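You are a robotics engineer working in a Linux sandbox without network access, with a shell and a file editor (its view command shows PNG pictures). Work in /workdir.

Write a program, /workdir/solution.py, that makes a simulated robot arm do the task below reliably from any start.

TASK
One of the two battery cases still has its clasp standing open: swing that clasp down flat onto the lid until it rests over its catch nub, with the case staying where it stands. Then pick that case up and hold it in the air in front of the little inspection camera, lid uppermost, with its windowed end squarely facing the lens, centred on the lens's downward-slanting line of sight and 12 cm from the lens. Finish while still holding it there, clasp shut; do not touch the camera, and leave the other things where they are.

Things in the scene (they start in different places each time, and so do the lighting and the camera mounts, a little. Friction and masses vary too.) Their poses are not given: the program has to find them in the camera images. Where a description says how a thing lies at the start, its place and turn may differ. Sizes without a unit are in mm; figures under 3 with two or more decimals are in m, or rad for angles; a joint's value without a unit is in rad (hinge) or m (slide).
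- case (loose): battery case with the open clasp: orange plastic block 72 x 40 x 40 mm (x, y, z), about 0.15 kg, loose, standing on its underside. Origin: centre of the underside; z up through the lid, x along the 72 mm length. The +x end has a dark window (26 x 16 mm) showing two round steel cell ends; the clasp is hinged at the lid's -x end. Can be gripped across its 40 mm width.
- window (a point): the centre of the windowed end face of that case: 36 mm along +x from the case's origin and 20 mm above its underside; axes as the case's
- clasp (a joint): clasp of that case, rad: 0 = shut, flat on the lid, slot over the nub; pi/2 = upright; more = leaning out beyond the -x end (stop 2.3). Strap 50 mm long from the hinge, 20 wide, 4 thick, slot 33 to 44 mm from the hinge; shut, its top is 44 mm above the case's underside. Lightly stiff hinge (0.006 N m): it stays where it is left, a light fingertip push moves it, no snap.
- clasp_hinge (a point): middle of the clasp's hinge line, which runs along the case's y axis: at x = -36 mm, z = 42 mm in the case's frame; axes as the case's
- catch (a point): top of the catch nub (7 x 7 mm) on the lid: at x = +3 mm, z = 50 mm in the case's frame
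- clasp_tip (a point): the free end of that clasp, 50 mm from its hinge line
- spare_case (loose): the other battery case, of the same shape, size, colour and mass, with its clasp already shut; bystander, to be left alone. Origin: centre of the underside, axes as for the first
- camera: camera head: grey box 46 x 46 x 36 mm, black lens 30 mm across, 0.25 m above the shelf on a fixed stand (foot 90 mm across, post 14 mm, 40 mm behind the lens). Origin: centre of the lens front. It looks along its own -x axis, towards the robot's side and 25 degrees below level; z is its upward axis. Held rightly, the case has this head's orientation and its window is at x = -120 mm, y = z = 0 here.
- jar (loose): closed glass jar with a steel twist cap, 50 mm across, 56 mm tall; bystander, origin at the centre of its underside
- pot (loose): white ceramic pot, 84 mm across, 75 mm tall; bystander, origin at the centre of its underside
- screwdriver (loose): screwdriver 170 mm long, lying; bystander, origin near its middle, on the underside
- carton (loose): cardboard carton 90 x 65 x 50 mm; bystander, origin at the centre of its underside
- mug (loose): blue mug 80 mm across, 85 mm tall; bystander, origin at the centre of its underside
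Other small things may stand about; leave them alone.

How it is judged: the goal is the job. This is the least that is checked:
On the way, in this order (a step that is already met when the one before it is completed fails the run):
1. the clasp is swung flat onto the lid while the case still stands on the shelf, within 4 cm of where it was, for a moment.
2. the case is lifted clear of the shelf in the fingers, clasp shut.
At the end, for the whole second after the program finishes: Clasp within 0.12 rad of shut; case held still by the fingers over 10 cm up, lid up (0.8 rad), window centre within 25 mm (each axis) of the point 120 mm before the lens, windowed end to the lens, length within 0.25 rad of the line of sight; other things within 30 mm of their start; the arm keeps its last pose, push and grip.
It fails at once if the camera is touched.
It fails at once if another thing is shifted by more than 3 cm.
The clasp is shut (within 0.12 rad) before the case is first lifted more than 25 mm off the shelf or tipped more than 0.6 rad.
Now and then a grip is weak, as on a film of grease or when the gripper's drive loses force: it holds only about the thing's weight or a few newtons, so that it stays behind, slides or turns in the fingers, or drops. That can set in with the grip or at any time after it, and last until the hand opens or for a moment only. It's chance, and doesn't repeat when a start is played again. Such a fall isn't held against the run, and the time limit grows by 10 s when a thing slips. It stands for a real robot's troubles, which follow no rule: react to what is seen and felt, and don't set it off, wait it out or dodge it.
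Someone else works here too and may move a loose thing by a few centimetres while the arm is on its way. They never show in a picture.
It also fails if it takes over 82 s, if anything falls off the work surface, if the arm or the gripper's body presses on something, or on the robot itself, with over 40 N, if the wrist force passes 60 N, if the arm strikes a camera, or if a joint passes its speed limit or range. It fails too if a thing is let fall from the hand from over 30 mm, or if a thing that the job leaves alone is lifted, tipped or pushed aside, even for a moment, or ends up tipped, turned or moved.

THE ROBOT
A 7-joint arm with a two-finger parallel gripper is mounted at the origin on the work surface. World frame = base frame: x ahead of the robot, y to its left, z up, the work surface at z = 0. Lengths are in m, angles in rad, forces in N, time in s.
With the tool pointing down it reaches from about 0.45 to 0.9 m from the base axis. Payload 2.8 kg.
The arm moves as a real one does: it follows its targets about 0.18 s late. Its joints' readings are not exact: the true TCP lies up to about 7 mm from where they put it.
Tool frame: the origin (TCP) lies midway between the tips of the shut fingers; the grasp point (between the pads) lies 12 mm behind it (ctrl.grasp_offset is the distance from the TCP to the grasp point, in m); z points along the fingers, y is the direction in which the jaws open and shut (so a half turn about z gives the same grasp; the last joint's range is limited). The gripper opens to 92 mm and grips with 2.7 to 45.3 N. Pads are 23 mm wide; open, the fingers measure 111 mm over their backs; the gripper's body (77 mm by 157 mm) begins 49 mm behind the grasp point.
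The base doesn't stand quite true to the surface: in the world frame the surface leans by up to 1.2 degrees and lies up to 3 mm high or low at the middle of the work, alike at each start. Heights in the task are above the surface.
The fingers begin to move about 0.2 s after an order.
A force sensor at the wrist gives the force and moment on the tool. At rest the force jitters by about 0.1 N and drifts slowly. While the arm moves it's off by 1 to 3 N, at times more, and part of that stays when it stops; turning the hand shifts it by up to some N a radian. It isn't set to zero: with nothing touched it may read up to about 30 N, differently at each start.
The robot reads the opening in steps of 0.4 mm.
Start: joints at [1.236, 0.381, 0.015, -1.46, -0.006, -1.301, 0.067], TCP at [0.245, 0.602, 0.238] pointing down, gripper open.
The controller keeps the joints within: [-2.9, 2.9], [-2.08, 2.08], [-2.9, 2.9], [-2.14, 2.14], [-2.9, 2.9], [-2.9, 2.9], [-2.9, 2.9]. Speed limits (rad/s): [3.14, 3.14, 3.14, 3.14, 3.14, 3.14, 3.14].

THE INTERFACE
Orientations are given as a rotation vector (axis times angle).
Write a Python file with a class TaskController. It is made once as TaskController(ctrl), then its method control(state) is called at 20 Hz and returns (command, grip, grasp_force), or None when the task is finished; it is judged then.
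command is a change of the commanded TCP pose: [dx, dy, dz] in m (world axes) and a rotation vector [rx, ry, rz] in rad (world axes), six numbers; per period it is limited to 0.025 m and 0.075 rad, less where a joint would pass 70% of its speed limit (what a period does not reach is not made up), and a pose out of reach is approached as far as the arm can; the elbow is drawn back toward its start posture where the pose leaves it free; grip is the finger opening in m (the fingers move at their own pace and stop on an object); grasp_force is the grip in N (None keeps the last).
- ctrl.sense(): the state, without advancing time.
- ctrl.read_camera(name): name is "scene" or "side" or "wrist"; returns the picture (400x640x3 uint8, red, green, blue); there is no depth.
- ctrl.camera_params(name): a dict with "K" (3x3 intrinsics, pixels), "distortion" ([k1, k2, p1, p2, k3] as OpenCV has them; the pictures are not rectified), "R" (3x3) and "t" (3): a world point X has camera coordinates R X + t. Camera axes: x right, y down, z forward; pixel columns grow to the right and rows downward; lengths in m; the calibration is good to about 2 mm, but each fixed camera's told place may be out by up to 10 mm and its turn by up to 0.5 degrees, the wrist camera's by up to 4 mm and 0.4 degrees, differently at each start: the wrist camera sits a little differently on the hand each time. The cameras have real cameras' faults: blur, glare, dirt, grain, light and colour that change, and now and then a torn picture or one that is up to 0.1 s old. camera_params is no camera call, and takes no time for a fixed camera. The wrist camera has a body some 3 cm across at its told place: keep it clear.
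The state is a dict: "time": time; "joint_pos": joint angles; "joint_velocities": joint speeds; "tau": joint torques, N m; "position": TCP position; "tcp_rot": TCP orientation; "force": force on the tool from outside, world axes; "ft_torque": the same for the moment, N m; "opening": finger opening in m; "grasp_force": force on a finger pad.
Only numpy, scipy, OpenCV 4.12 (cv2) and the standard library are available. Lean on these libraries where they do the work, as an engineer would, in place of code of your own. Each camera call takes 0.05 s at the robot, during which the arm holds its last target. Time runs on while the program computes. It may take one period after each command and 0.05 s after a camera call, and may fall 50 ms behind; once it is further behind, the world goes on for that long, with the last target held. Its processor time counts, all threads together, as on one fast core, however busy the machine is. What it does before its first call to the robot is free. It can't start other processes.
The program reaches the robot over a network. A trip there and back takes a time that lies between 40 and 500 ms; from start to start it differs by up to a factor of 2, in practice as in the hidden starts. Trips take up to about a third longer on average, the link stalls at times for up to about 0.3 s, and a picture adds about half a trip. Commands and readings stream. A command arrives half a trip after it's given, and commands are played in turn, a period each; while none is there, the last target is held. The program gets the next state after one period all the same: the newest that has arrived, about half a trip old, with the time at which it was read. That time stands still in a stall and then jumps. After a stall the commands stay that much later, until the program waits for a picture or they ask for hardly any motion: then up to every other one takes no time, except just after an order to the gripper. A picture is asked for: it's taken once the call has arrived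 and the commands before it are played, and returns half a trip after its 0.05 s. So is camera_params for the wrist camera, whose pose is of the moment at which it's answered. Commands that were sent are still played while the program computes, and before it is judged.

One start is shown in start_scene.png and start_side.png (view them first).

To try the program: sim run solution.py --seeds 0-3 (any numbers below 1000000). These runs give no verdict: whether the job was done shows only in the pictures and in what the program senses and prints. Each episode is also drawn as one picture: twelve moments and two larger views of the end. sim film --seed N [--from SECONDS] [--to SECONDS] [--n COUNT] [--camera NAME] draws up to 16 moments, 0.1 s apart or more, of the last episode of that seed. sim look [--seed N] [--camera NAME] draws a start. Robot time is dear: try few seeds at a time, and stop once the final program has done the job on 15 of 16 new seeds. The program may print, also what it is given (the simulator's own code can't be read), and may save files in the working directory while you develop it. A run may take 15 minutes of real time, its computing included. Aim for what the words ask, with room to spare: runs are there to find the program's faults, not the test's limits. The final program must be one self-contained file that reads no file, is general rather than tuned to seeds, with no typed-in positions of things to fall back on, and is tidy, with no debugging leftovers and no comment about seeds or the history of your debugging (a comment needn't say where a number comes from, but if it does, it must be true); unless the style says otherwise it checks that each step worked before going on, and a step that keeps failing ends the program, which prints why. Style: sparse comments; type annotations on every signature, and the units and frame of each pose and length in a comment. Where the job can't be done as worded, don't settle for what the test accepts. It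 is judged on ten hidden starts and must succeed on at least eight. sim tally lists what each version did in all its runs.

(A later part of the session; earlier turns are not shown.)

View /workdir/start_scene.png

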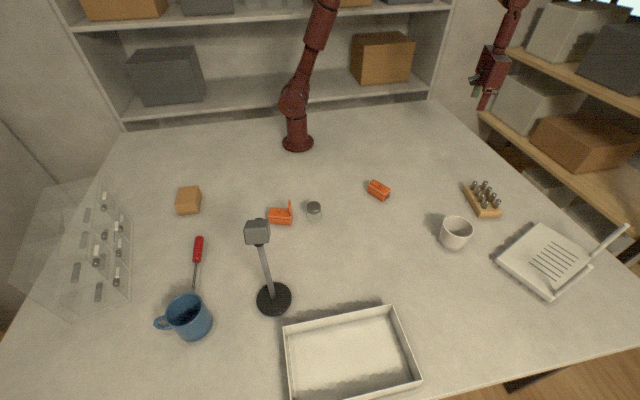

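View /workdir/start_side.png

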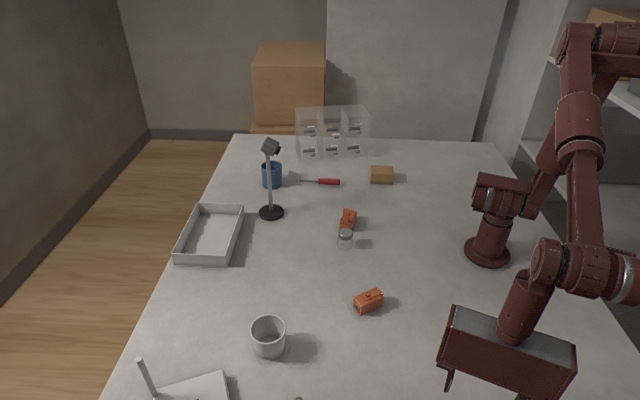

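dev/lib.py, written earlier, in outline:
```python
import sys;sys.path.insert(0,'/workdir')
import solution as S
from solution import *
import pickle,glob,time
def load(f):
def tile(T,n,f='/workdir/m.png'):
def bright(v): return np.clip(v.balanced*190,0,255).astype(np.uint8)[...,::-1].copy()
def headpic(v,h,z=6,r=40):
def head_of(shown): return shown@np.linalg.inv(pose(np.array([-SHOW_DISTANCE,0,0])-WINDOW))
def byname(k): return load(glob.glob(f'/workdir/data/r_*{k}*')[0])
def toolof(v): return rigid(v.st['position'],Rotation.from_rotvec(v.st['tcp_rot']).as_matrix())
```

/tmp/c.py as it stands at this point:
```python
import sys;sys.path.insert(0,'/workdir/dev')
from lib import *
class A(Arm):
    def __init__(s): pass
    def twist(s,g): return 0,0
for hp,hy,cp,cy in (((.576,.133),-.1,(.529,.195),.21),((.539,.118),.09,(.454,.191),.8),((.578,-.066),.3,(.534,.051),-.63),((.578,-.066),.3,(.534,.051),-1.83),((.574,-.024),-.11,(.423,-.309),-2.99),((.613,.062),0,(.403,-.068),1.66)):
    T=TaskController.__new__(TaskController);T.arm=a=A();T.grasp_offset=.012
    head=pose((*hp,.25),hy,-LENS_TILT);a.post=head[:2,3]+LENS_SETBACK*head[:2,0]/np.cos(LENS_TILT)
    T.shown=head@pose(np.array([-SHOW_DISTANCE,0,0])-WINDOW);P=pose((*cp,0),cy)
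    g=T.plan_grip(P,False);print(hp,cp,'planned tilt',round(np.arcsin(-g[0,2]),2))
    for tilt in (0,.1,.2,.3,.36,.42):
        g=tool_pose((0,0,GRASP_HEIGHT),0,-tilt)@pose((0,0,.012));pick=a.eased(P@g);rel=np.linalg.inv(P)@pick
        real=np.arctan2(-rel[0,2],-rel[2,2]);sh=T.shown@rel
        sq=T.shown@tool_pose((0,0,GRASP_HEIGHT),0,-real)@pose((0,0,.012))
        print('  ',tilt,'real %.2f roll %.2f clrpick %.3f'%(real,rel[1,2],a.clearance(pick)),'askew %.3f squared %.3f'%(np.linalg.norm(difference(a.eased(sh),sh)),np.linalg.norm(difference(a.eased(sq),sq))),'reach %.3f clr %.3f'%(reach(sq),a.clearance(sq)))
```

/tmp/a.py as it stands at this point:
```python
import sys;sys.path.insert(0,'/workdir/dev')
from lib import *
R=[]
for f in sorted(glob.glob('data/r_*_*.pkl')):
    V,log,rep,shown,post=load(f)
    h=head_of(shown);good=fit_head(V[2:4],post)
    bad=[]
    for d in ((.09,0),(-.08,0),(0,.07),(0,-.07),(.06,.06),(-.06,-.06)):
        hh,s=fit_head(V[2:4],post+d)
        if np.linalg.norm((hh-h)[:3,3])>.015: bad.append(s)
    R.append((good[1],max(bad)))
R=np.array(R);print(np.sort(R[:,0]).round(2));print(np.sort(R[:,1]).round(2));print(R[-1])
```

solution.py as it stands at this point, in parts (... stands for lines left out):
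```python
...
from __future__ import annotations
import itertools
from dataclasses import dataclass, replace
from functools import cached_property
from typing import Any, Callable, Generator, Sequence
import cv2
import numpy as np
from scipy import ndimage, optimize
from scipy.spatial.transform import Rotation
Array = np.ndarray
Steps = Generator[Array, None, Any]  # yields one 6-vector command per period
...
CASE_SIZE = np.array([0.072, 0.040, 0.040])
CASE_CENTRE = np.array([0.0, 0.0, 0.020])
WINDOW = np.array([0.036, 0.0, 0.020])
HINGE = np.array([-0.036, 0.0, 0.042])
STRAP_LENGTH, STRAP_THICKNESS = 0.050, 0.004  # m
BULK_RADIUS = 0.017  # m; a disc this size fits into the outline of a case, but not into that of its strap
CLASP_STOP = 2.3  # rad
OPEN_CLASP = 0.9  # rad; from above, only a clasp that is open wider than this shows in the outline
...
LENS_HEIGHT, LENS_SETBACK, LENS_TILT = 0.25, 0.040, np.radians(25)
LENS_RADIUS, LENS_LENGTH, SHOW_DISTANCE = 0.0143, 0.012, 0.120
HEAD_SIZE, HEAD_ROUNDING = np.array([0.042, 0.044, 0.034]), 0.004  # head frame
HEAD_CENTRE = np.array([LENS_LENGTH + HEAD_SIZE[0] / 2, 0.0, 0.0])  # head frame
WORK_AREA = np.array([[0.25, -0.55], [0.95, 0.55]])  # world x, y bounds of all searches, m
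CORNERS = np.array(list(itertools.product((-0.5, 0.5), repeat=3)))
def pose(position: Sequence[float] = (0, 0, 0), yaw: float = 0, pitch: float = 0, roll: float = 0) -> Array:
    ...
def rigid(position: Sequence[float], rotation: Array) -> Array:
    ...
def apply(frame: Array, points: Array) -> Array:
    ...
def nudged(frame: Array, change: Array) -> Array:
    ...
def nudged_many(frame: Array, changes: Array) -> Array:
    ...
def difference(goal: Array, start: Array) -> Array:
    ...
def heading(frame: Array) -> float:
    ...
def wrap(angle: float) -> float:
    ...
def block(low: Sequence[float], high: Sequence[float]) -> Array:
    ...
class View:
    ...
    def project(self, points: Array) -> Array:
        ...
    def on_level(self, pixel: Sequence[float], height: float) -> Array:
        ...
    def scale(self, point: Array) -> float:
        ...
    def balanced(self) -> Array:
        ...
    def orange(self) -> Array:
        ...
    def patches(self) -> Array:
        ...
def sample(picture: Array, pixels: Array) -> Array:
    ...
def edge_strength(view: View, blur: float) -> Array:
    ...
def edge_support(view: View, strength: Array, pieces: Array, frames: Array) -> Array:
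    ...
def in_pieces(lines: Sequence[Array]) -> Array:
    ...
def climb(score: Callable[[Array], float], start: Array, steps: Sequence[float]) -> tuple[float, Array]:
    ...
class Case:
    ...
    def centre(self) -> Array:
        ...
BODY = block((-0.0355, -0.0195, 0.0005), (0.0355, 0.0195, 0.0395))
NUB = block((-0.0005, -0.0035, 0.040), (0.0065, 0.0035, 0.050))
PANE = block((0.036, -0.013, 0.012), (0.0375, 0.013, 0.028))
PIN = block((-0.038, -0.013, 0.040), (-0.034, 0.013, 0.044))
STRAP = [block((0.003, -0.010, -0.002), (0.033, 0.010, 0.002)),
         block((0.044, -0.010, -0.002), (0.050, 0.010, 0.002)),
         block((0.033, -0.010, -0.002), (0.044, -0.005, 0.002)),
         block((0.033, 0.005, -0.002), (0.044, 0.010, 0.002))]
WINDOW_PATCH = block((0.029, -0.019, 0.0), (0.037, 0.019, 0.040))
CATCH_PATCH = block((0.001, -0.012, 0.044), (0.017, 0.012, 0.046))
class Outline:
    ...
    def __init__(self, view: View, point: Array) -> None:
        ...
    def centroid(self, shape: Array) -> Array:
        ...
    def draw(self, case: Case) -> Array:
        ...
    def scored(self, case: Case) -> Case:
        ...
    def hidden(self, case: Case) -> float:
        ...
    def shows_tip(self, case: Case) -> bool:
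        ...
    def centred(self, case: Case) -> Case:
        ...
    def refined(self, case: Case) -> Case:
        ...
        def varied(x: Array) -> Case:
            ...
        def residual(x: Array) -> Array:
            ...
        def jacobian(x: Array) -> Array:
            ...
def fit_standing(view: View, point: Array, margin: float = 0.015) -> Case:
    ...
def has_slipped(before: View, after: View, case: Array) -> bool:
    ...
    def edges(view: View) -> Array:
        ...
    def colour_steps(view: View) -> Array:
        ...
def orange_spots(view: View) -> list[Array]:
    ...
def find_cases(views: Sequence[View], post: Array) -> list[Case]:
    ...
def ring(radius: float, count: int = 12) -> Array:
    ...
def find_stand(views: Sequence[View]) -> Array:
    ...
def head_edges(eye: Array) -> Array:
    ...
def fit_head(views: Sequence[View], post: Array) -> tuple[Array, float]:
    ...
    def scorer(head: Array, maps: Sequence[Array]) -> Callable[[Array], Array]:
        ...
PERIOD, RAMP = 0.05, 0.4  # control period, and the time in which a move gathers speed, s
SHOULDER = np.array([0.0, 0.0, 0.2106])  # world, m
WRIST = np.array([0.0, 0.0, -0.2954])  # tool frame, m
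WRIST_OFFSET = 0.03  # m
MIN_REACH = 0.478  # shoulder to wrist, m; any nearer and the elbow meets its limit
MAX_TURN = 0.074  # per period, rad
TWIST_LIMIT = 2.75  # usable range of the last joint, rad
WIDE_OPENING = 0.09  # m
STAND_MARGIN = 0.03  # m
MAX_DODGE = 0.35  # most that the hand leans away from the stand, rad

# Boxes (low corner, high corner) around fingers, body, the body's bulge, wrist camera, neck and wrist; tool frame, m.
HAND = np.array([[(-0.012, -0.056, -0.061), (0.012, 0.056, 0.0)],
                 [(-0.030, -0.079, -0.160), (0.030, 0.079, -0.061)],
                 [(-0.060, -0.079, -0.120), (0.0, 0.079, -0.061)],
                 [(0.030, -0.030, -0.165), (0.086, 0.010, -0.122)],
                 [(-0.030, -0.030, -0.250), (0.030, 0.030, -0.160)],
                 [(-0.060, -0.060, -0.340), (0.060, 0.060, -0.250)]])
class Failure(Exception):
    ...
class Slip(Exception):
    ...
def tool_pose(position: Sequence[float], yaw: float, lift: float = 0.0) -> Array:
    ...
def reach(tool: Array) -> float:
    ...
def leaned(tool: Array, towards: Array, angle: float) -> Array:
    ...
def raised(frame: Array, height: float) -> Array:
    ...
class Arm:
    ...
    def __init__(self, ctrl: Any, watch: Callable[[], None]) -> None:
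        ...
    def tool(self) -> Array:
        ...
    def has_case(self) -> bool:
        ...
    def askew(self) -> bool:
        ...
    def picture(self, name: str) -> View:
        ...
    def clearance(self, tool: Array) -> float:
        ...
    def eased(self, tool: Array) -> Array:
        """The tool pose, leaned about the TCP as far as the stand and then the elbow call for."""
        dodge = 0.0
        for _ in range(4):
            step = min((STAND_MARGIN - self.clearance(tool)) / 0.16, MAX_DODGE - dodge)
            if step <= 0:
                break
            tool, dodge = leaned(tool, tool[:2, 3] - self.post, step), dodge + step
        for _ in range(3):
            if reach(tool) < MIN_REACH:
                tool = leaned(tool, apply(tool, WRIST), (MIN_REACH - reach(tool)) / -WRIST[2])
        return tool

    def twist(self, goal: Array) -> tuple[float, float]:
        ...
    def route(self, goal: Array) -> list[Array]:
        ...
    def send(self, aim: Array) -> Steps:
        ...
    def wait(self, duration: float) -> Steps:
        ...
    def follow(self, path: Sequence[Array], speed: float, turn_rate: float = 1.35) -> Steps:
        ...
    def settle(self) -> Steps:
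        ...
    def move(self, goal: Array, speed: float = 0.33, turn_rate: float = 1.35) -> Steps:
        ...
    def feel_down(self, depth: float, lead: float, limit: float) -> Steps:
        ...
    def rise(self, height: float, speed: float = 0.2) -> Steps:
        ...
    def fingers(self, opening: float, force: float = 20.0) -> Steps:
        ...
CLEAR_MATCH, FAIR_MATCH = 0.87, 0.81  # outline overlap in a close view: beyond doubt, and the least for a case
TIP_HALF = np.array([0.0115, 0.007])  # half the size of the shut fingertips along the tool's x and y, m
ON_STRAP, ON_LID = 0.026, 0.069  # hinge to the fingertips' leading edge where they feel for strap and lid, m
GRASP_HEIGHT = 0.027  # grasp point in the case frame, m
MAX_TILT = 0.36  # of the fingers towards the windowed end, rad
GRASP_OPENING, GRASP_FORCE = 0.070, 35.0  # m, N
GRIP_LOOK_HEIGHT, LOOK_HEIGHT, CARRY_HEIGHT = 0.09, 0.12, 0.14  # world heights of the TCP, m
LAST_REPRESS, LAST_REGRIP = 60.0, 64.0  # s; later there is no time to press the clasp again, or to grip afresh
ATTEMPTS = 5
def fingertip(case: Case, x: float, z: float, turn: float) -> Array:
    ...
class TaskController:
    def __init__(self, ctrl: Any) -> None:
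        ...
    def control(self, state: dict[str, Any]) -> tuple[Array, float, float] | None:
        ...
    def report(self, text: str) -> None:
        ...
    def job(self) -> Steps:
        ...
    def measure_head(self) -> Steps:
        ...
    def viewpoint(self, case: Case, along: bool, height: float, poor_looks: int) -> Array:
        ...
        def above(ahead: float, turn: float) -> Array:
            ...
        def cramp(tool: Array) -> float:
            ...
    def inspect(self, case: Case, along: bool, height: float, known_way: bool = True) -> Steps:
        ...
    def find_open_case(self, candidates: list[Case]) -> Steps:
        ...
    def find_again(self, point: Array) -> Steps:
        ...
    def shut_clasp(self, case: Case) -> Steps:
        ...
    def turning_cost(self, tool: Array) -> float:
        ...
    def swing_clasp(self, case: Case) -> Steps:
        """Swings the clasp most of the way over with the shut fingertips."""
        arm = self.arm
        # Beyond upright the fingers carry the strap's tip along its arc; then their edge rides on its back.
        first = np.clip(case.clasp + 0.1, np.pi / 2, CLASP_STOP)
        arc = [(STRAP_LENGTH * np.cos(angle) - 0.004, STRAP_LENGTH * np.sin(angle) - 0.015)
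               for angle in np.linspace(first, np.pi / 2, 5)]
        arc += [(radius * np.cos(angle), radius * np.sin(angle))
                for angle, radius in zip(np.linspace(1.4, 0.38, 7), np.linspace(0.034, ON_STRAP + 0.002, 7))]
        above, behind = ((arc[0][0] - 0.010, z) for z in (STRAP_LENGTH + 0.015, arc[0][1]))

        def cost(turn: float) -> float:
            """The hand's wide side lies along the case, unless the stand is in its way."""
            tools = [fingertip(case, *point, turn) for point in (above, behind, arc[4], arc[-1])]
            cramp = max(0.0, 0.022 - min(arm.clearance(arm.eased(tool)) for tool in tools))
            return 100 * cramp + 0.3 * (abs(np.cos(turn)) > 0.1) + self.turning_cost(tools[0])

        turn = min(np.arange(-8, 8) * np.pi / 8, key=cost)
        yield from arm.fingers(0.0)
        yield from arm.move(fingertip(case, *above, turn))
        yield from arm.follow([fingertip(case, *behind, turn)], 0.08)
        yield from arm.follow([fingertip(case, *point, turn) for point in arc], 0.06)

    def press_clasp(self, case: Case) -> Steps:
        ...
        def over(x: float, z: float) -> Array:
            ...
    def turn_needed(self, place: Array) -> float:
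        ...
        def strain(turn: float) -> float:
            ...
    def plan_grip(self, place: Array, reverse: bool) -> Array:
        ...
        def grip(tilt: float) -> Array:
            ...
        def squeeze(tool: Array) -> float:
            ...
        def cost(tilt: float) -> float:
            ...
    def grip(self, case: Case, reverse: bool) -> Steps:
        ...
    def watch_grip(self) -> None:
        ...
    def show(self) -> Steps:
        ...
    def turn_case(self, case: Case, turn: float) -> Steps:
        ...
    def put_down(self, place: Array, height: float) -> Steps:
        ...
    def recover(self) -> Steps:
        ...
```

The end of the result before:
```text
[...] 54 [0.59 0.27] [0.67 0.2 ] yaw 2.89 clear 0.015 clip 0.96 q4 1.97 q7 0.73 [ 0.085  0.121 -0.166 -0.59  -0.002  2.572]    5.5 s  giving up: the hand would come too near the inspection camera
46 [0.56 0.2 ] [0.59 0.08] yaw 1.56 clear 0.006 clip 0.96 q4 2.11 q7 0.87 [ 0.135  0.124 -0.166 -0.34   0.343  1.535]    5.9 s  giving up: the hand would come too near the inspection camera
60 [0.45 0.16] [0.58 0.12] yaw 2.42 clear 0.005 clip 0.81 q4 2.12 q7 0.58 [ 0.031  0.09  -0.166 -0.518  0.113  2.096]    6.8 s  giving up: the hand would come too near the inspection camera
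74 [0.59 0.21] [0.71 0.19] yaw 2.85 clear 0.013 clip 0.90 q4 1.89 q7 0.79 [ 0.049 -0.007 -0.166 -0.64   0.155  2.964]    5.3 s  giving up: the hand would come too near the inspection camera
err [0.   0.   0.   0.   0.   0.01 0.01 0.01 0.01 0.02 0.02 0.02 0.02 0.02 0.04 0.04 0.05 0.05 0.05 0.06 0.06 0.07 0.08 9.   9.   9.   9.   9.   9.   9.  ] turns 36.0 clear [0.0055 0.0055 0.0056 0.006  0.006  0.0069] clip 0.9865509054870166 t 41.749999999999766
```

```bash
cd /workdir && cat > /tmp/c.py <<'E'
import sys;sys.path.insert(0,'/workdir/dev')
from lib import *
class A(Arm):
    def __init__(s): s.state={'opening':0.0}
a=A();a.post=np.array([.710,.159]);case=Case(pose((.597,.187,0),2.57),1.7)
def parts(t):
    heights = np.r_[np.arange(0.02, LENS_HEIGHT, 0.03), LENS_HEIGHT + 0.012];radii = np.r_[np.full(len(heights) - 1, 0.012), 0.046]
    b=(np.column_stack([np.tile(a.post, (len(heights), 1)), heights]) - t[:3, 3]) @ t[:3, :3]
    d=np.linalg.norm(b[:, None] - np.clip(b[:, None], HAND[:, 0], HAND[:, 1]),axis=2)-radii[:,None];return (d.min(0)*1000).round(),(d[-1]*1000).round()
for md in (.35,.55):
  S.MAX_DODGE=md
  for k in range(-8,8):
    t=[a.eased(fingertip(case,-.0254,z,k*np.pi/8)) for z in (.065,.034)]
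    print(md,k,*parts(t[0]),parts(t[1])[0])
E
python /tmp/c.py
```

```text
0.35 -8 [16. -4. 27. -3. 23. 78.] [45. -4. 27. -3. 23. 78.] [16.  4. 42.  5. 25. 52.]
0.35 -7 [ 24.  17.  47. -33.  25.  80.] [ 59.  17.  47. -33.  25.  80.] [ 24.  27.  55. -23.  28.  56.]
0.35 -6 [ 29.  26.  56. -30.  33.  83.] [ 66.  26.  56. -30.  33.  83.] [ 29.  33.  61. -20.  36.  61.]
0.35 -5 [ 26.  19.  50. -15.  28.  82.] [ 60.  19.  50. -15.  28.  82.] [26. 29. 57. -7. 30. 58.]
0.35 -4 [17. -5. 25. 23. 26. 80.] [45. -5. 25. 23. 26. 80.] [17.  3. 40. 31. 28. 54.]
0.35 -3 [ -1. -27.  -3.  40.  28.  82.] [ 36. -27.  -3.  40.  28.  82.] [ -1. -16.  16.  49.  31.  58.]
0.35 -2 [ -8. -23. -22.  50.  33.  83.] [ 35. -23. -22.  50.  33.  83.] [ -8. -13.  -9.  60.  36.  61.]
0.35 -1 [ -3. -29. -28.  62.  27.  81.] [ 35. -29. -28.  62.  27.  81.] [ -3. -18. -12.  72.  30.  57.]
0.35 0 [ 16.  -4. -31.  74.  23.  78.] [ 45.  -4. -31.  74.  23.  78.] [ 16.   4. -12.  85.  25.  52.]
0.35 1 [ 24.  17. -12.  81.  25.  80.] [ 59.  17. -12.  81.  25.  80.] [24. 27.  2. 91. 28. 56.]
0.35 2 [29. 26. -3. 86. 33. 83.] [66. 26. -3. 86. 33. 83.] [29. 33.  9. 96. 36. 61.]
0.35 3 [ 26.  19. -10.  80.  28.  82.] [ 60.  19. -10.  80.  28.  82.] [26. 29.  4. 90. 30. 58.]
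0.35 4 [ 17.  -5. -33.  66.  26.  80.] [ 45.  -5. -33.  66.  26.  80.] [ 17.   3. -12.  76.  28.  54.]
0.35 5 [ -1. -27. -28.  49.  28.  82.] [ 36. -27. -28.  49.  28.  82.] [ -1. -16. -12.  59.  31.  58.]
0.35 6 [ -8. -23. -22.  33.  33.  83.] [ 35. -23. -22.  33.  33.  83.] [ -8. -13. -10.  43.  36.  61.]
0.35 7 [ -3. -29.  -6.  19.  27.  81.] [ 35. -29.  -6.  19.  27.  81.] [ -3. -18.  14.  29.  30.  57.]
0.55 -8 [ 20.  14.  43.  16.  54. 105.] [ 48.  14.  43.  16.  54. 105.] [20. 25. 53. 26. 58. 86.]
0.55 -7 [ 26.  38.  66.  -7.  57. 109.] [ 65.  38.  68.  -7.  57. 109.] [26. 41. 66.  5. 61. 91.]
0.55 -6 [ 30.  46.  72.  -3.  64. 113.] [ 75.  49.  79.  -3.  64. 113.] [30. 46. 73.  9. 69. 98.]
0.55 -5 [ 28.  41.  68.   7.  59. 110.] [ 67.  41.  71.   7.  59. 110.] [28. 43. 69. 18. 63. 93.]
0.55 -4 [ 20.  13.  42.  42.  58. 108.] [ 48.  13.  42.  42.  58. 108.] [20. 24. 53. 53. 61. 89.]
0.55 -3 [ -0.  -4.  15.  63.  59. 111.] [ 37.  -4.  15.  63.  59. 111.] [ 0.  2. 26. 76. 63. 93.]
0.55 -2 [ -7.   0.   0.  73.  64. 113.] [ 36.   0.   0.  73.  64. 113.] [-6.  4.  5. 88. 69. 98.]
0.55 -1 [ -2.  -5.  -8.  85.  58. 110.] [ 36.  -5.  -8.  85.  58. 110.] [ -2.  -0.  -1. 100.  62.  93.]
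0.55 0 [ 20.  14. -15.  98.  54. 105.] [ 48.  14. -15.  98.  54. 105.] [ 20.  25.  -1. 113.  58.  86.]
0.55 1 [ 26.  38.   8. 105.  57. 109.] [ 65.  38.   8. 105.  57. 109.] [ 26.  41.  14. 120.  61.  91.]
0.55 2 [ 30.  46.  19. 110.  64. 113.] [ 75.  49.  19. 110.  64. 113.] [ 30.  46.  22. 125.  69.  98.]
0.55 3 [ 28.  41.  11. 103.  59. 110.] [ 67.  41.  11. 103.  59. 110.] [ 28.  43.  17. 118.  63.  93.]
0.55 4 [ 20.  13. -15.  89.  58. 108.] [ 48.  13. -15.  89.  58. 108.] [ 20.  24.  -1. 103.  61.  89.]
0.55 5 [ -0.  -4.  -8.  72.  59. 111.] [ 37.  -4.  -8.  72.  59. 111.] [ 0.  2.  0. 86. 63. 93.]
0.55 6 [ -7.   0.   0.  56.  64. 113.] [ 36.   0.   0.  56.  64. 113.] [-6.  4.  4. 70. 69. 98.]
0.55 7 [ -2.  -5.  12.  43.  58. 110.] [ 36.  -5.  12.  43.  58. 110.] [-2. -0. 23. 56. 62. 93.]
```

```bash
cd /workdir && python - <<'E'
s=open('solution.py').read()
def rep(a,b):
    global s
    assert s.count(a)==1,(s.count(a),a); s=s.replace(a,b)
rep('''MAX_DODGE = 0.35  # most that the hand leans away from the stand, rad
''','''MAX_DODGE = (0.03, 0.065), (0.35, 0.55)  # at these world heights of the TCP (m), the most lean from the stand (rad)
''')
rep('''        dodge = 0.0
        for _ in range(4):
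            step = min((STAND_MARGIN - self.clearance(tool)) / 0.16, MAX_DODGE - dodge)
''','''        dodge, most = 0.0, np.interp(tool[2, 3], *MAX_DODGE)
        for _ in range(4):
            step = min((STAND_MARGIN - self.clearance(tool)) / 0.16, most - dodge)
''')
open('solution.py','w').write(s)
E
awk 'length>120' solution.py
export OMP_NUM_THREADS=1 OPENBLAS_NUM_THREADS=1; python dev/kin4.py 100 | cut -c1-220; python dev/kin3.py 100 | cut -c1-360; cp solution.py /tmp/keep.py; sed -i 's|np.arange(-8, 8) \* np.pi / 8|(-np.pi/2,np.pi/2)|' solution.py;  python dev/kin3.py 100 | cut -c1-360; cp /tmp/keep.py solution.py
```

```text
0 held clear 0.029 [0.53 0.2 ] [0.62 0.13] yaw 0.21 clear 0.021 clip 0.97 q4 2.12 q7 1.32 [-0.002  0.003  0.003  0.213  0.027  0.14 ]   23.1 s  done: the case is held in front of the lens, clasp shut
1 held clear 0.029 [0.45 0.19] [0.58 0.12] yaw 0.80 clear 0.021 clip 0.98 q4 2.14 q7 1.93 [ 0.     0.001  0.001 -0.009  0.033  0.   ]   22.5 s  done: the case is held in front of the lens, clasp shut
2 held clear 0.029 [0.53 0.05] [ 0.62 -0.05] yaw -0.63 clear 0.029 clip 0.95 q4 2.11 q7 0.94 [-0.    -0.     0.     0.001  0.     0.   ] turn  30.0 s  done: the case is held in front of the lens, clasp shut
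3 held clear 0.026 [0.6  0.19] [0.71 0.16] yaw 2.57 clear 0.009 clip 0.97 q4 2.08 q7 2.10 [-0.002 -0.     0.004 -0.     0.    -0.   ]   23.2 s  done: the case is held in front of the lens, clasp shut
11 held clear 0.029 [ 0.52 -0.06] [0.6  0.03] yaw 2.34 clear 0.024 clip 0.97 q4 2.14 q7 2.66 [-0.002  0.001 -0.     0.04   0.163  0.033]   26.4 s  giving up: with this grip the arm cannot hold the case squarely to the le
48 held clear 0.018 [0.44 0.2 ] [0.59 0.14] yaw -0.50 clear 0.018 clip 0.91 q4 2.12 q7 1.72 [ 0.     0.    -0.002  0.01   0.031  0.003] turn  28.6 s  done: the case is held in front of the lens, clasp shut
65 held clear 0.030 [0.47 0.12] [0.59 0.04] yaw -1.85 clear 0.024 clip 0.96 q4 2.13 q7 2.58 [-0.005 -0.002 -0.    -0.162  0.314 -0.014]   25.8 s  giving up: with this grip the arm cannot hold the case squarely to the len
84 held clear 0.014 [0.47 0.11] [0.6 0.1] yaw -0.45 clear 0.011 clip 0.94 q4 2.13 q7 1.65 [ 0.001 -0.001 -0.001 -0.067 -0.02  -0.032] turn  29.7 s  done: the case is held in front of the lens, clasp shut
90 held clear 1.000 [0.48 0.06] [0.6  0.07] yaw -0.29 clear 0.006 clip 0.87 q4 2.12 q7 1.09 [ 0.054  0.033 -0.166  0.015  0.441 -0.508]   10.9 s  giving up: the hand would come too near the inspection camera
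err [0.   0.   0.01 0.01 0.01 0.02 0.02 0.03 0.03 0.03 0.04 0.04 0.04 0.04 0.05 0.05 0.05 0.06 0.06 0.06 0.06 0.07 0.08 0.08 0.08 0.1  0.11 0.19 0.33 9.  ] turns 43.0 clear [0.0144 0.0179 0.0211 0.0221 0.0245 0.0252] cli
50 [0.6  0.06] [0.62 0.17] yaw -1.89 clear 0.005 clip 0.98 q4 2.06 q7 1.02 [ 0.146 -0.122 -0.166  0.417  0.278 -1.782]    5.5 s  giving up: the hand would come too near the inspection camera
60 [0.45 0.16] [0.58 0.12] yaw 2.42 clear 0.005 clip 0.81 q4 2.12 q7 0.58 [ 0.031  0.09  -0.166 -0.518  0.113  2.096]    6.8 s  giving up: the hand would come too near the inspection camera
74 [0.59 0.21] [0.71 0.19] yaw 2.85 clear 0.008 clip 0.89 q4 1.98 q7 1.09 [ 0.049 -0.007 -0.166 -0.64   0.155  2.964]    6.4 s  giving up: the hand would come too near the inspection camera
err [0.   0.   0.   0.   0.   0.   0.   0.   0.01 0.01 0.01 0.01 0.01 0.02 0.02 0.02 0.02 0.02 0.04 0.04 0.05 0.05 0.06 0.06 0.06 0.07 0.08 9.   9.   9.  ] turns 37.0 clear [0.0051 0.0054 0.0076 0.0114 0.012  0.0165] clip 0.9866466514591686 t 42.39999999999973
50 [0.6  0.06] [0.62 0.17] yaw -1.89 clear 0.009 clip 0.89 q4 2.06 q7 0.52 [ 0.146 -0.122 -0.166  0.417  0.278 -1.782]    5.0 s  giving up: the hand would come too near the inspection camera
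32 [ 0.47 -0.16] [ 0.59 -0.1 ] yaw -2.85 clear 0.006 clip 0.97 q4 2.11 q7 2.50 [ 0.048 -0.039 -0.166  0.63   0.125 -2.881]    7.7 s  giving up: the hand would come too near the inspection camera
40 [ 0.48 -0.09] [0.59 0.02] yaw -2.50 clear 0.010 clip 0.96 q4 2.11 q7 2.90 [ 0.061 -0.082 -0.166  0.548  0.238 -2.627]   14.0 s  giving up: the arm does not reach [ 0.55  -0.037  0.107]
60 [0.45 0.16] [0.58 0.12] yaw 2.42 clear 0.005 clip 0.81 q4 2.12 q7 0.58 [ 0.031  0.09  -0.166 -0.518  0.113  2.096]    6.8 s  giving up: the hand would come too near the inspection camera
74 [0.59 0.21] [0.71 0.19] yaw 2.85 clear 0.012 clip 0.90 q4 1.97 q7 0.82 [ 0.049 -0.007 -0.166 -0.64   0.155  2.964]    5.5 s  giving up: the hand would come too near the inspection camera
96 [0.52 0.08] [0.58 0.21] yaw -1.29 clear 0.005 clip 0.88 q4 2.13 q7 1.44 [-0.001  0.     0.002  0.    -0.     0.   ]   21.7 s  done: the case is held in front of the lens, clasp shut
err [0.   0.   0.   0.   0.   0.   0.   0.01 0.01 0.01 0.01 0.01 0.02 0.02 0.02 0.02 0.02 0.04 0.04 0.05 0.06 0.06 0.06 0.07 0.08 9.   9.   9.   9.   9.  ] turns 35.0 clear [0.0051 0.0053 0.0061 0.008  0.0093 0.0097] clip 0.9866466514591686 t 42.39999999999973
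```

```bash
cd /workdir && (export OMP_NUM_THREADS=1 OPENBLAS_NUM_THREADS=1; python dev/kin2.py 120 | cut -c1-330; python dev/kin.py 80); md5sum solution.py; sim run solution.py --seeds 41,35 && sim film --seed 41 --from 8 --to 24 --n 12 --camera side
```

```text
11 [0.45 0.06] [0.59 0.07] yaw 0.35 clear 0.008 clip 0.88 q4 2.13 q7 1.55 [ 0.001  0.002 -0.001  0.079  0.006  0.043] turn  29.6 s  done: the case is held in front of the lens, clasp shut
err [0.   0.   0.   0.   0.   0.   0.   0.01 0.01 0.01 0.01 0.01 0.02 0.02 0.02 0.02 0.02 0.02 0.02 0.03 0.03 0.03 0.04 0.04 0.04 0.05 0.05 0.06 0.06 0.07] turns 34.0 clear [0.0076 0.0176 0.0204 0.0205 0.0223 0.0225] clip 0.9727577853526331 t 38.19999999999997
[0.245  0.6019 0.2383]
5 [0.45 0.17] [0.64 0.15] yaw -2.68 clear 0.030 clip 0.89 q4 2.13 q7 1.95 [ 0.001 -0.001 -0.002 -0.065 -0.013 -0.032] turn  33.7 s  done: the case is held in front of the lens, clasp shut
[ 1 15]
54b46bc03c077763ff49508c4a33eb8f  solution.py
seed 41: ran (37.56 s, 1.03 s of it while the program computed)
  peaks (forces smoothed over 0.04 s; joint_speed as a share of its limit): {'wrist_N': 11.14, 'joint_speed': 0.59}; upsets: ['case was moved 15 mm at 2.7 s']
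  printed:
      5.8 s  lens at [0.665 0.15  0.253], yaw 0.22, edge support 0.55
      7.9 s  case at [ 0.597  0.187 -0.003], yaw 2.57, clasp 1.70, match 0.90
     19.2 s  strap stands 4.5 mm above the lid: shut
     22.8 s  case at [0.595 0.188 0.001], yaw 2.55, clasp 0.00, match 0.89
     36.1 s  by the arm's readings the window is 1 mm and 0.00 rad from its place
     36.1 s  done: the case is held in front of the lens, clasp shut
seed 35: ran (53.88 s, 1.29 s of it while the program computed)
  peaks (forces smoothed over 0.04 s; joint_speed as a share of its limit): {'wrist_N': 11.81, 'joint_speed': 0.62}; upsets: ['case was moved 22 mm at 3.2 s']
  printed:
      6.4 s  lens at [ 0.578 -0.066  0.248], yaw 0.30, edge support 0.53
     12.1 s  case at [ 0.535  0.049 -0.003], yaw -0.63, clasp 2.30, match 0.87
     22.6 s  strap stands 3.5 mm above the lid: shut
     27.1 s  case at [ 0.534  0.051 -0.   ], yaw -0.63, clasp 0.00, match 0.94
     27.1 s  turning the case by 0.7 rad, to a heading that the hand can take it from
     40.0 s  case at [ 0.534  0.05  -0.001], yaw 0.06, clasp 0.00, match 0.94
     52.4 s  by the arm's readings the window is 0 mm and 0.00 rad from its place
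     52.4 s  done: the case is held in front of the lens, clasp shut
seed 35 drawn, picture: /workdir/pics/film_62_35.png
seed 41 drawn, picture: /workdir/pics/film_62_41.png
2 run
picture: /workdir/pics/part_2_41.png
```

View /workdir/pics/part_2_41.png

```bash
cd /workdir && sim film --seed 41 --from 8.5 --to 14 --n 6 --camera scene; sim film --seed 41 --from 9 --to 37 --n 9 --camera wrist
```

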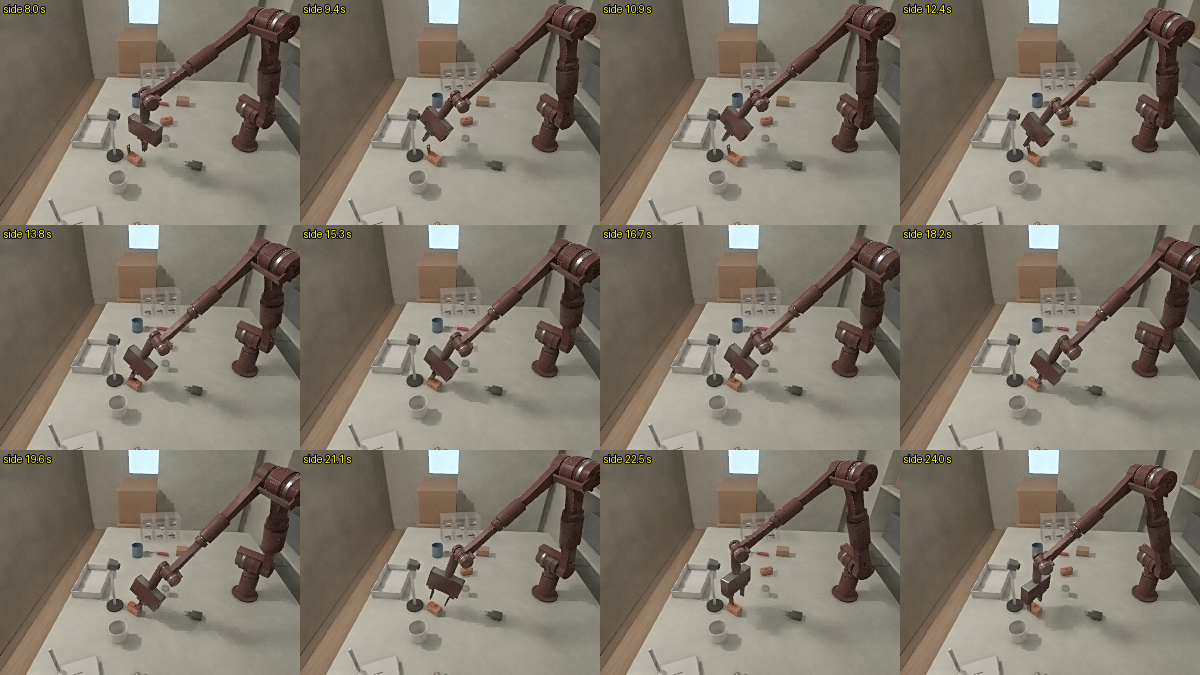

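```text
picture: /workdir/pics/part_3_41.png
picture: /workdir/pics/part_4_41.png
```

View /workdir/pics/part_4_41.png

```bash
cd /workdir && sim film --seed 41 --from 9.4 --to 11.6 --n 4 --camera side
```

View /workdir/pics/part_5_41.png

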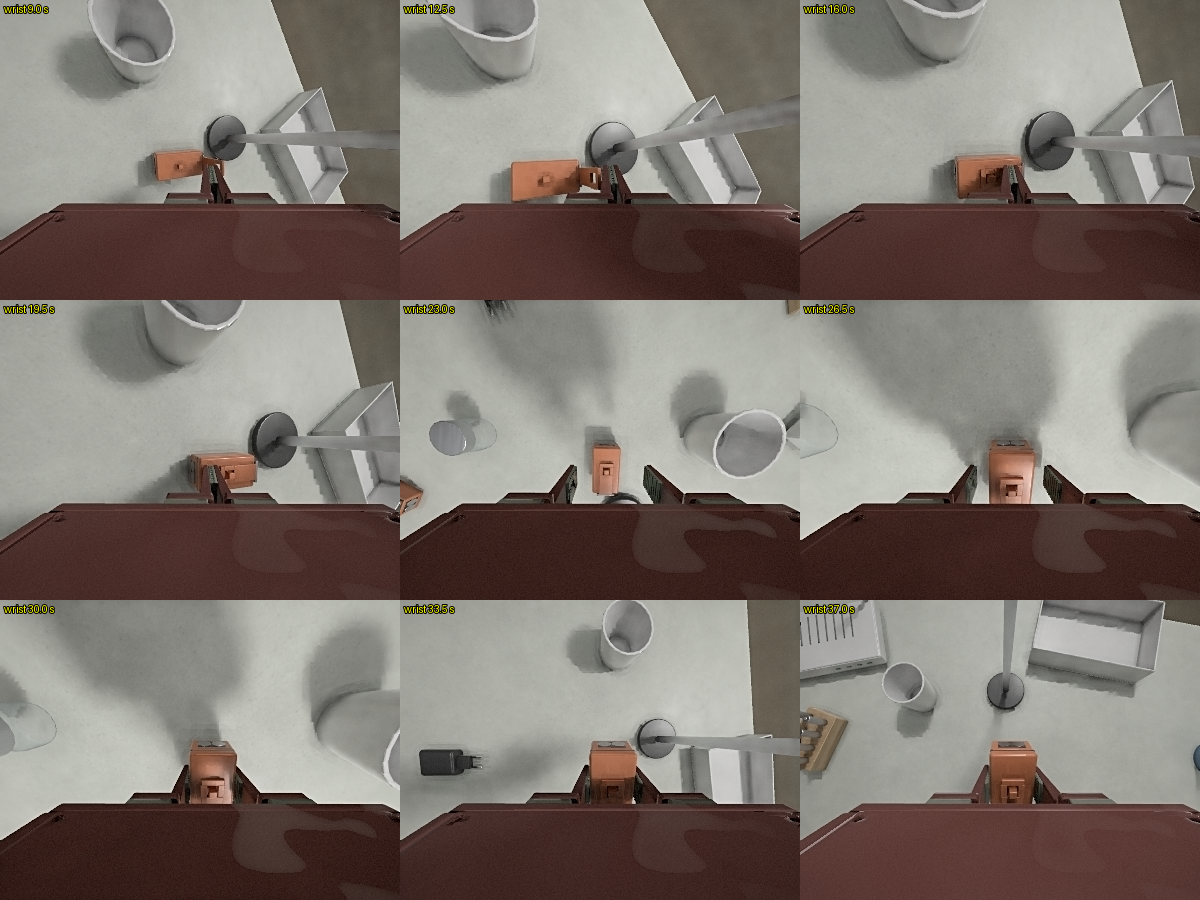

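```text
picture: /workdir/pics/part_5_41.png
```

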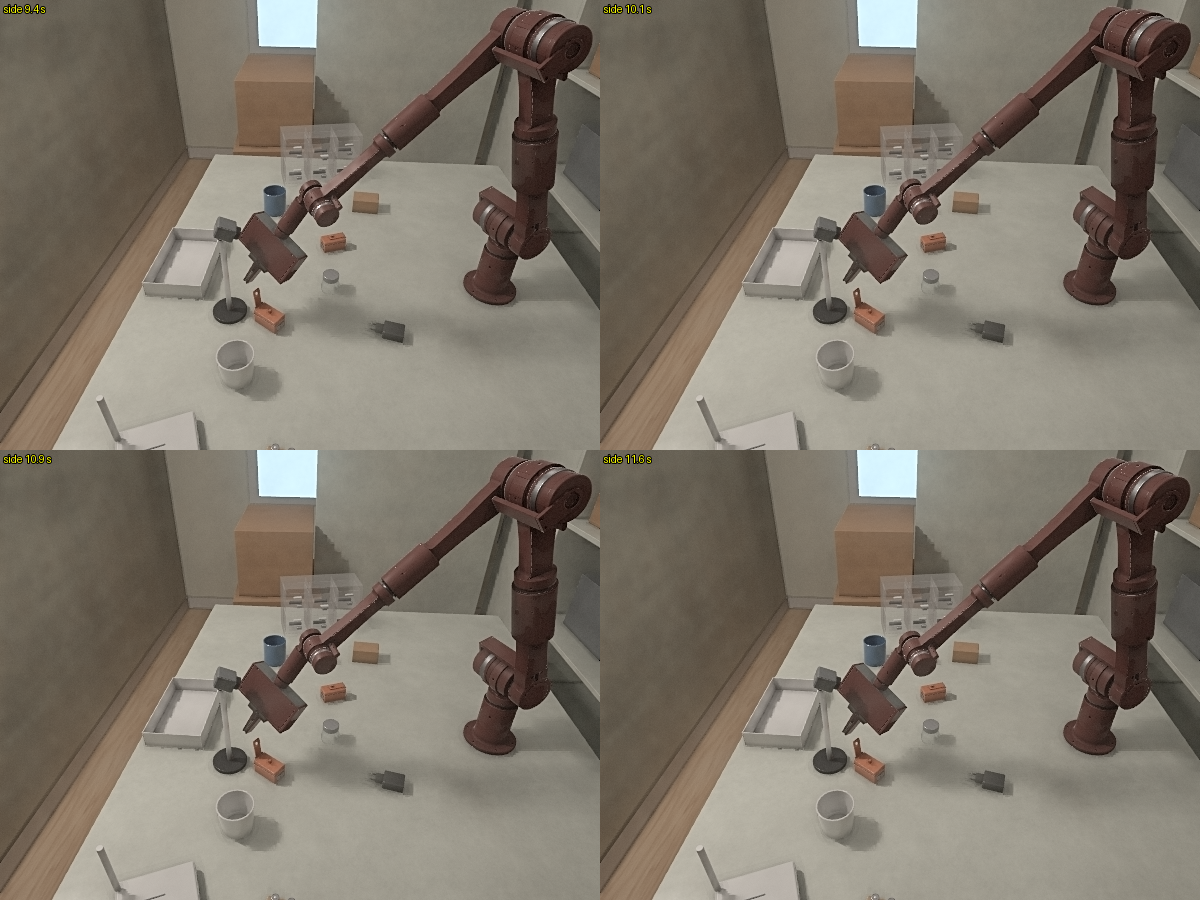

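View /workdir/pics/part_3_41.png

```bash
cd /workdir && cat solution.py dev/trace.py > traced.py; sim run traced.py --seeds 41 | head -12; cat > /tmp/a.py <<'E'
import sys;sys.path.insert(0,'/workdir/dev')
from lib import *
V,log,rep,shown,post=load(-1)
class A(Arm):
    def __init__(s): pass
a=A();a.post=post;H=head_of(shown)
g=np.mgrid[-.5:.51:.125,-.5:.51:.125,-.5:.51:.125].reshape(3,-1).T
pts=np.r_[HEAD_CENTRE+g*[.046,.046,.036],np.c_[np.zeros(24),ring(.015,24)[:,:2]]];pts=apply(H,pts)
for st,tg in log[::3]:
    if 7.5<st['time']<14:
        t=rigid(st['position'],Rotation.from_rotvec(st['tcp_rot']).as_matrix());b=(pts-t[:3,3])@t[:3,:3]
        d=np.linalg.norm(b[:,None]-np.clip(b[:,None],HAND[:,0],HAND[:,1]),axis=2)
        print(round(st['time'],2),st['force'].round(1),st['ft_torque'].round(2),'err',(difference(tg,t)*1000).round(),'ball %.3f head %.3f'%(a.clearance(t),d.min()),d.min(0).argmin())
E
python /tmp/a.py
```

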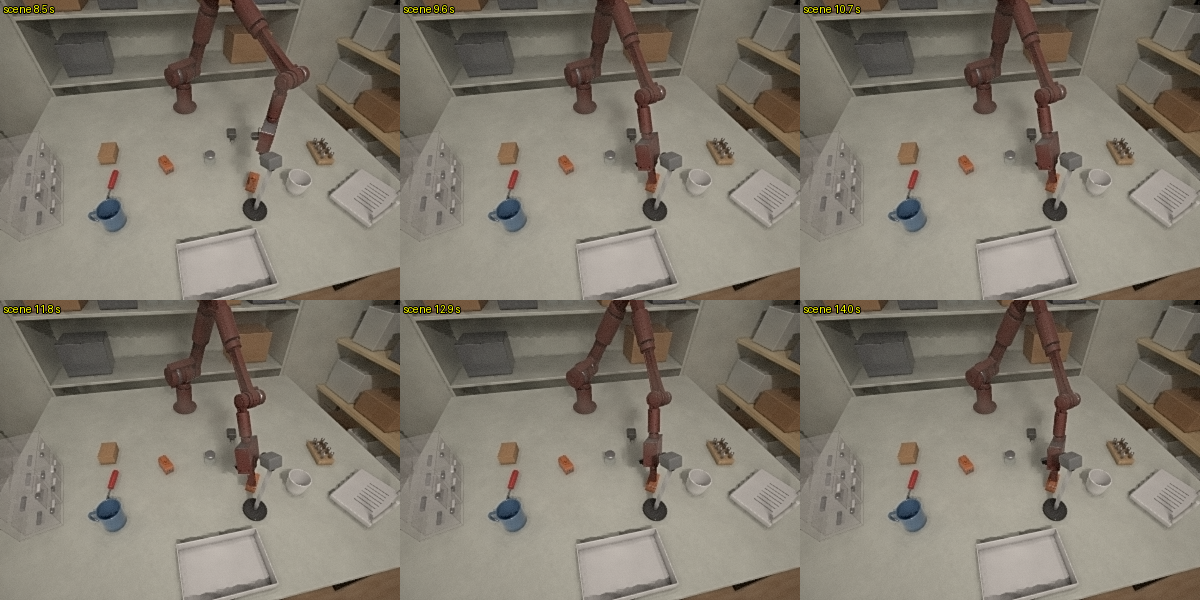

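```text
seed 41: ran (37.41 s, 1.15 s of it while the program computed)
  peaks (forces smoothed over 0.04 s; joint_speed as a share of its limit): {'wrist_N': 11.02, 'joint_speed': 0.59}; upsets: ['case was moved 15 mm at 2.8 s']
  printed:
      5.8 s  lens at [0.665 0.15  0.253], yaw 0.22, edge support 0.54
    /workdir/data/r_2250790_044.pkl
      7.9 s  case at [ 0.597  0.187 -0.003], yaw 2.57, clasp 1.70, match 0.90
     18.4 s  strap stands 4.4 mm above the lid: shut
     22.1 s  case at [0.595 0.188 0.001], yaw 2.55, clasp 0.00, match 0.88
     35.4 s  by the arm's readings the window is 1 mm and 0.00 rad from its place
     35.4 s  done: the case is held in front of the lens, clasp shut
seed 41 drawn, picture: /workdir/pics/film_63_41.png
1 run
7.57 [-2.3  1.6  4.5] [ 0.06  0.14 -0.01] err [-1.  1. -1. -4.  9.  4.] ball 0.048 head 0.050 1
8.14 [-2.5  1.1  4.4] [ 0.04  0.14 -0.01] err [ 6. -5. -1.  1.  4.  1.] ball 0.048 head 0.051 1
8.3 [-2.4  1.   4.4] [ 0.04  0.14 -0.01] err [ 23. -16.  -4. -25. -68.   7.] ball 0.048 head 0.051 1
8.45 [-3.1  1.5  3.6] [ 0.04  0.15 -0.01] err [  41.  -27.   -6.  -75. -246.    9.] ball 0.046 head 0.048 1
8.6 [-2.7  1.9  5. ] [ 0.02  0.13 -0.01] err [  45.  -30.   -7.  -98. -405.   15.] ball 0.032 head 0.035 1
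8.75 [-2.3  0.1  4.3] [ 0.08  0.21 -0.01] err [  56.  -36.   -7.   -3. -399.   36.] ball 0.028 head 0.032 1
8.9 [-2.   1.6  4.2] [ 0.1   0.27 -0.  ] err [  55.  -35.   -7.  147. -222.   67.] ball 0.026 head 0.030 1
9.03 [-3.3  2.6  5. ] [0.16 0.36 0.03] err [ 41. -30.  -6. 181. -66.  65.] ball 0.023 head 0.027 1
9.19 [-1.8  1.2  4.5] [0.06 0.35 0.02] err [ 17. -14.   0. 101. -13.  31.] ball 0.010 head 0.016 1
9.36 [-2.  -0.1  4. ] [-0.02  0.32 -0.01] err [ 2.  2.  1. 29. -3. 18.] ball 0.012 head 0.017 1
9.5 [-2.3  1.6  4.4] [0.04 0.35 0.04] err [-2.  2.  1.  8. -0.  8.] ball 0.012 head 0.018 1
9.63 [-2.3  1.   4.4] [0.01 0.35 0.02] err [-2.  1.  1.  3.  2.  4.] ball 0.012 head 0.018 1
9.75 [-2.2  1.3  4.2] [0.01 0.34 0.02] err [-1.  0.  0.  1.  2.  1.] ball 0.011 head 0.018 1
9.95 [-2.5  1.1  4.4] [0.01 0.34 0.02] err [-1.  0.  0.  1.  3.  0.] ball 0.011 head 0.018 1
10.05 [-2.5  1.   4.2] [0.   0.34 0.02] err [-1.  0. -1.  1.  3.  0.] ball 0.012 head 0.018 1
10.25 [-2.4  0.9  4.2] [0.   0.34 0.01] err [ 0.  0. -6.  1.  3.  0.] ball 0.012 head 0.018 1
10.38 [-2.4  0.9  4.4] [-0.    0.34  0.02] err [ -0.   0. -16.   1.   4.  -0.] ball 0.012 head 0.018 1
10.55 [-2.6  0.9  4.3] [0.01 0.34 0.02] err [ -1.   0. -25.   1.   5.  -0.] ball 0.012 head 0.018 1
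10.7 [-2.8  1.1  4.6] [0.   0.34 0.02] err [ -2.  -0. -26.   1.   5.  -0.] ball 0.013 head 0.019 1
10.82 [-2.1  0.7  4.7] [0.01 0.33 0.02] err [ -3.  -0. -21.  -1.   7.  -1.] ball 0.012 head 0.020 1
11.01 [-2.6  0.8  4.6] [0.01 0.35 0.02] err [ -4.   2.  -8. -18.   1.  -6.] ball 0.015 head 0.026 1
11.13 [-2.1  0.9  4.1] [-0.    0.34  0.02] err [ -9.   5.  -3. -54.  -4. -16.] ball 0.017 head 0.028 1
11.31 [-2.4  1.   4.4] [0.   0.33 0.01] err [-15.  10.   1. -92.  -5. -25.] ball 0.017 head 0.030 1
11.46 [-2.4  1.   4.6] [0.01 0.34 0.01] err [ -19.   14.    2. -109.   -3.  -29.] ball 0.018 head 0.030 1
11.59 [-2.3  1.   4.1] [-0.    0.32 -0.  ] err [ -21.   16.    0. -107.    1.  -28.] ball 0.019 head 0.031 1
11.75 [-2.6  1.3  4.2] [0.03 0.34 0.  ] err [-20.  15.  -5. -76.  75. -21.] ball 0.019 head 0.034 1
11.89 [-2.8  1.4  4. ] [ 0.04  0.35 -0.  ] err [-18.  13. -11. -46. 122. -15.] ball 0.020 head 0.037 1
12.04 [-2.9  0.3  4.4] [-0.    0.35 -0.03] err [-13.   8. -15. -18. 137. -13.] ball 0.025 head 0.042 1
12.21 [-3.2  1.3  4.3] [0.08 0.29 0.01] err [ -8.   5. -14.   1.  95.  -9.] ball 0.027 head 0.042 1
12.35 [-2.  -0.1  4.6] [ 0.    0.26 -0.03] err [-4.  5. -9.  5. 55. -2.] ball 0.029 head 0.041 1
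12.47 [-2.9  0.9  4.4] [ 0.05  0.28 -0.02] err [-2.  2. -6.  2. 21. -2.] ball 0.028 head 0.041 1
12.64 [-3.   1.   4.5] [ 0.04  0.32 -0.01] err [ -1.   1.  -2.  -2. -10.  -1.] ball 0.028 head 0.041 1
12.79 [-2.7  0.7  4.6] [ 0.06  0.29 -0.01] err [ -1.   0.  -1.  -3. -18.  -1.] ball 0.027 head 0.041 1
12.95 [-2.3  1.3  4.1] [0.09 0.27 0.01] err [-2. -1. -1. -4. -9. -1.] ball 0.027 head 0.041 1
13.1 [-2.6  1.4  4.2] [ 0.08  0.3  -0.  ] err [-2. -1. -1. -1. -0. -1.] ball 0.028 head 0.043 1
13.25 [-2.6  1.   4.5] [ 0.08  0.27 -0.  ] err [-1. -0. -1.  0.  3. -1.] ball 0.029 head 0.044 1
13.38 [-2.4  1.2  4.4] [0.09 0.28 0.01] err [-1.  0. -2.  1.  4. -1.] ball 0.029 head 0.045 1
13.55 [-2.4  1.2  4.4] [0.1  0.27 0.  ] err [-1.  0. -3.  2.  5. -1.] ball 0.029 head 0.045 1
13.68 [-2.3  1.3  4.4] [0.09 0.28 0.01] err [-1.  0. -3.  2.  5. -1.] ball 0.029 head 0.045 1
13.85 [-2.4  1.   4.4] [ 0.09  0.31 -0.01] err [-1.  0. -2.  2.  6. -1.] ball 0.029 head 0.045 1
```

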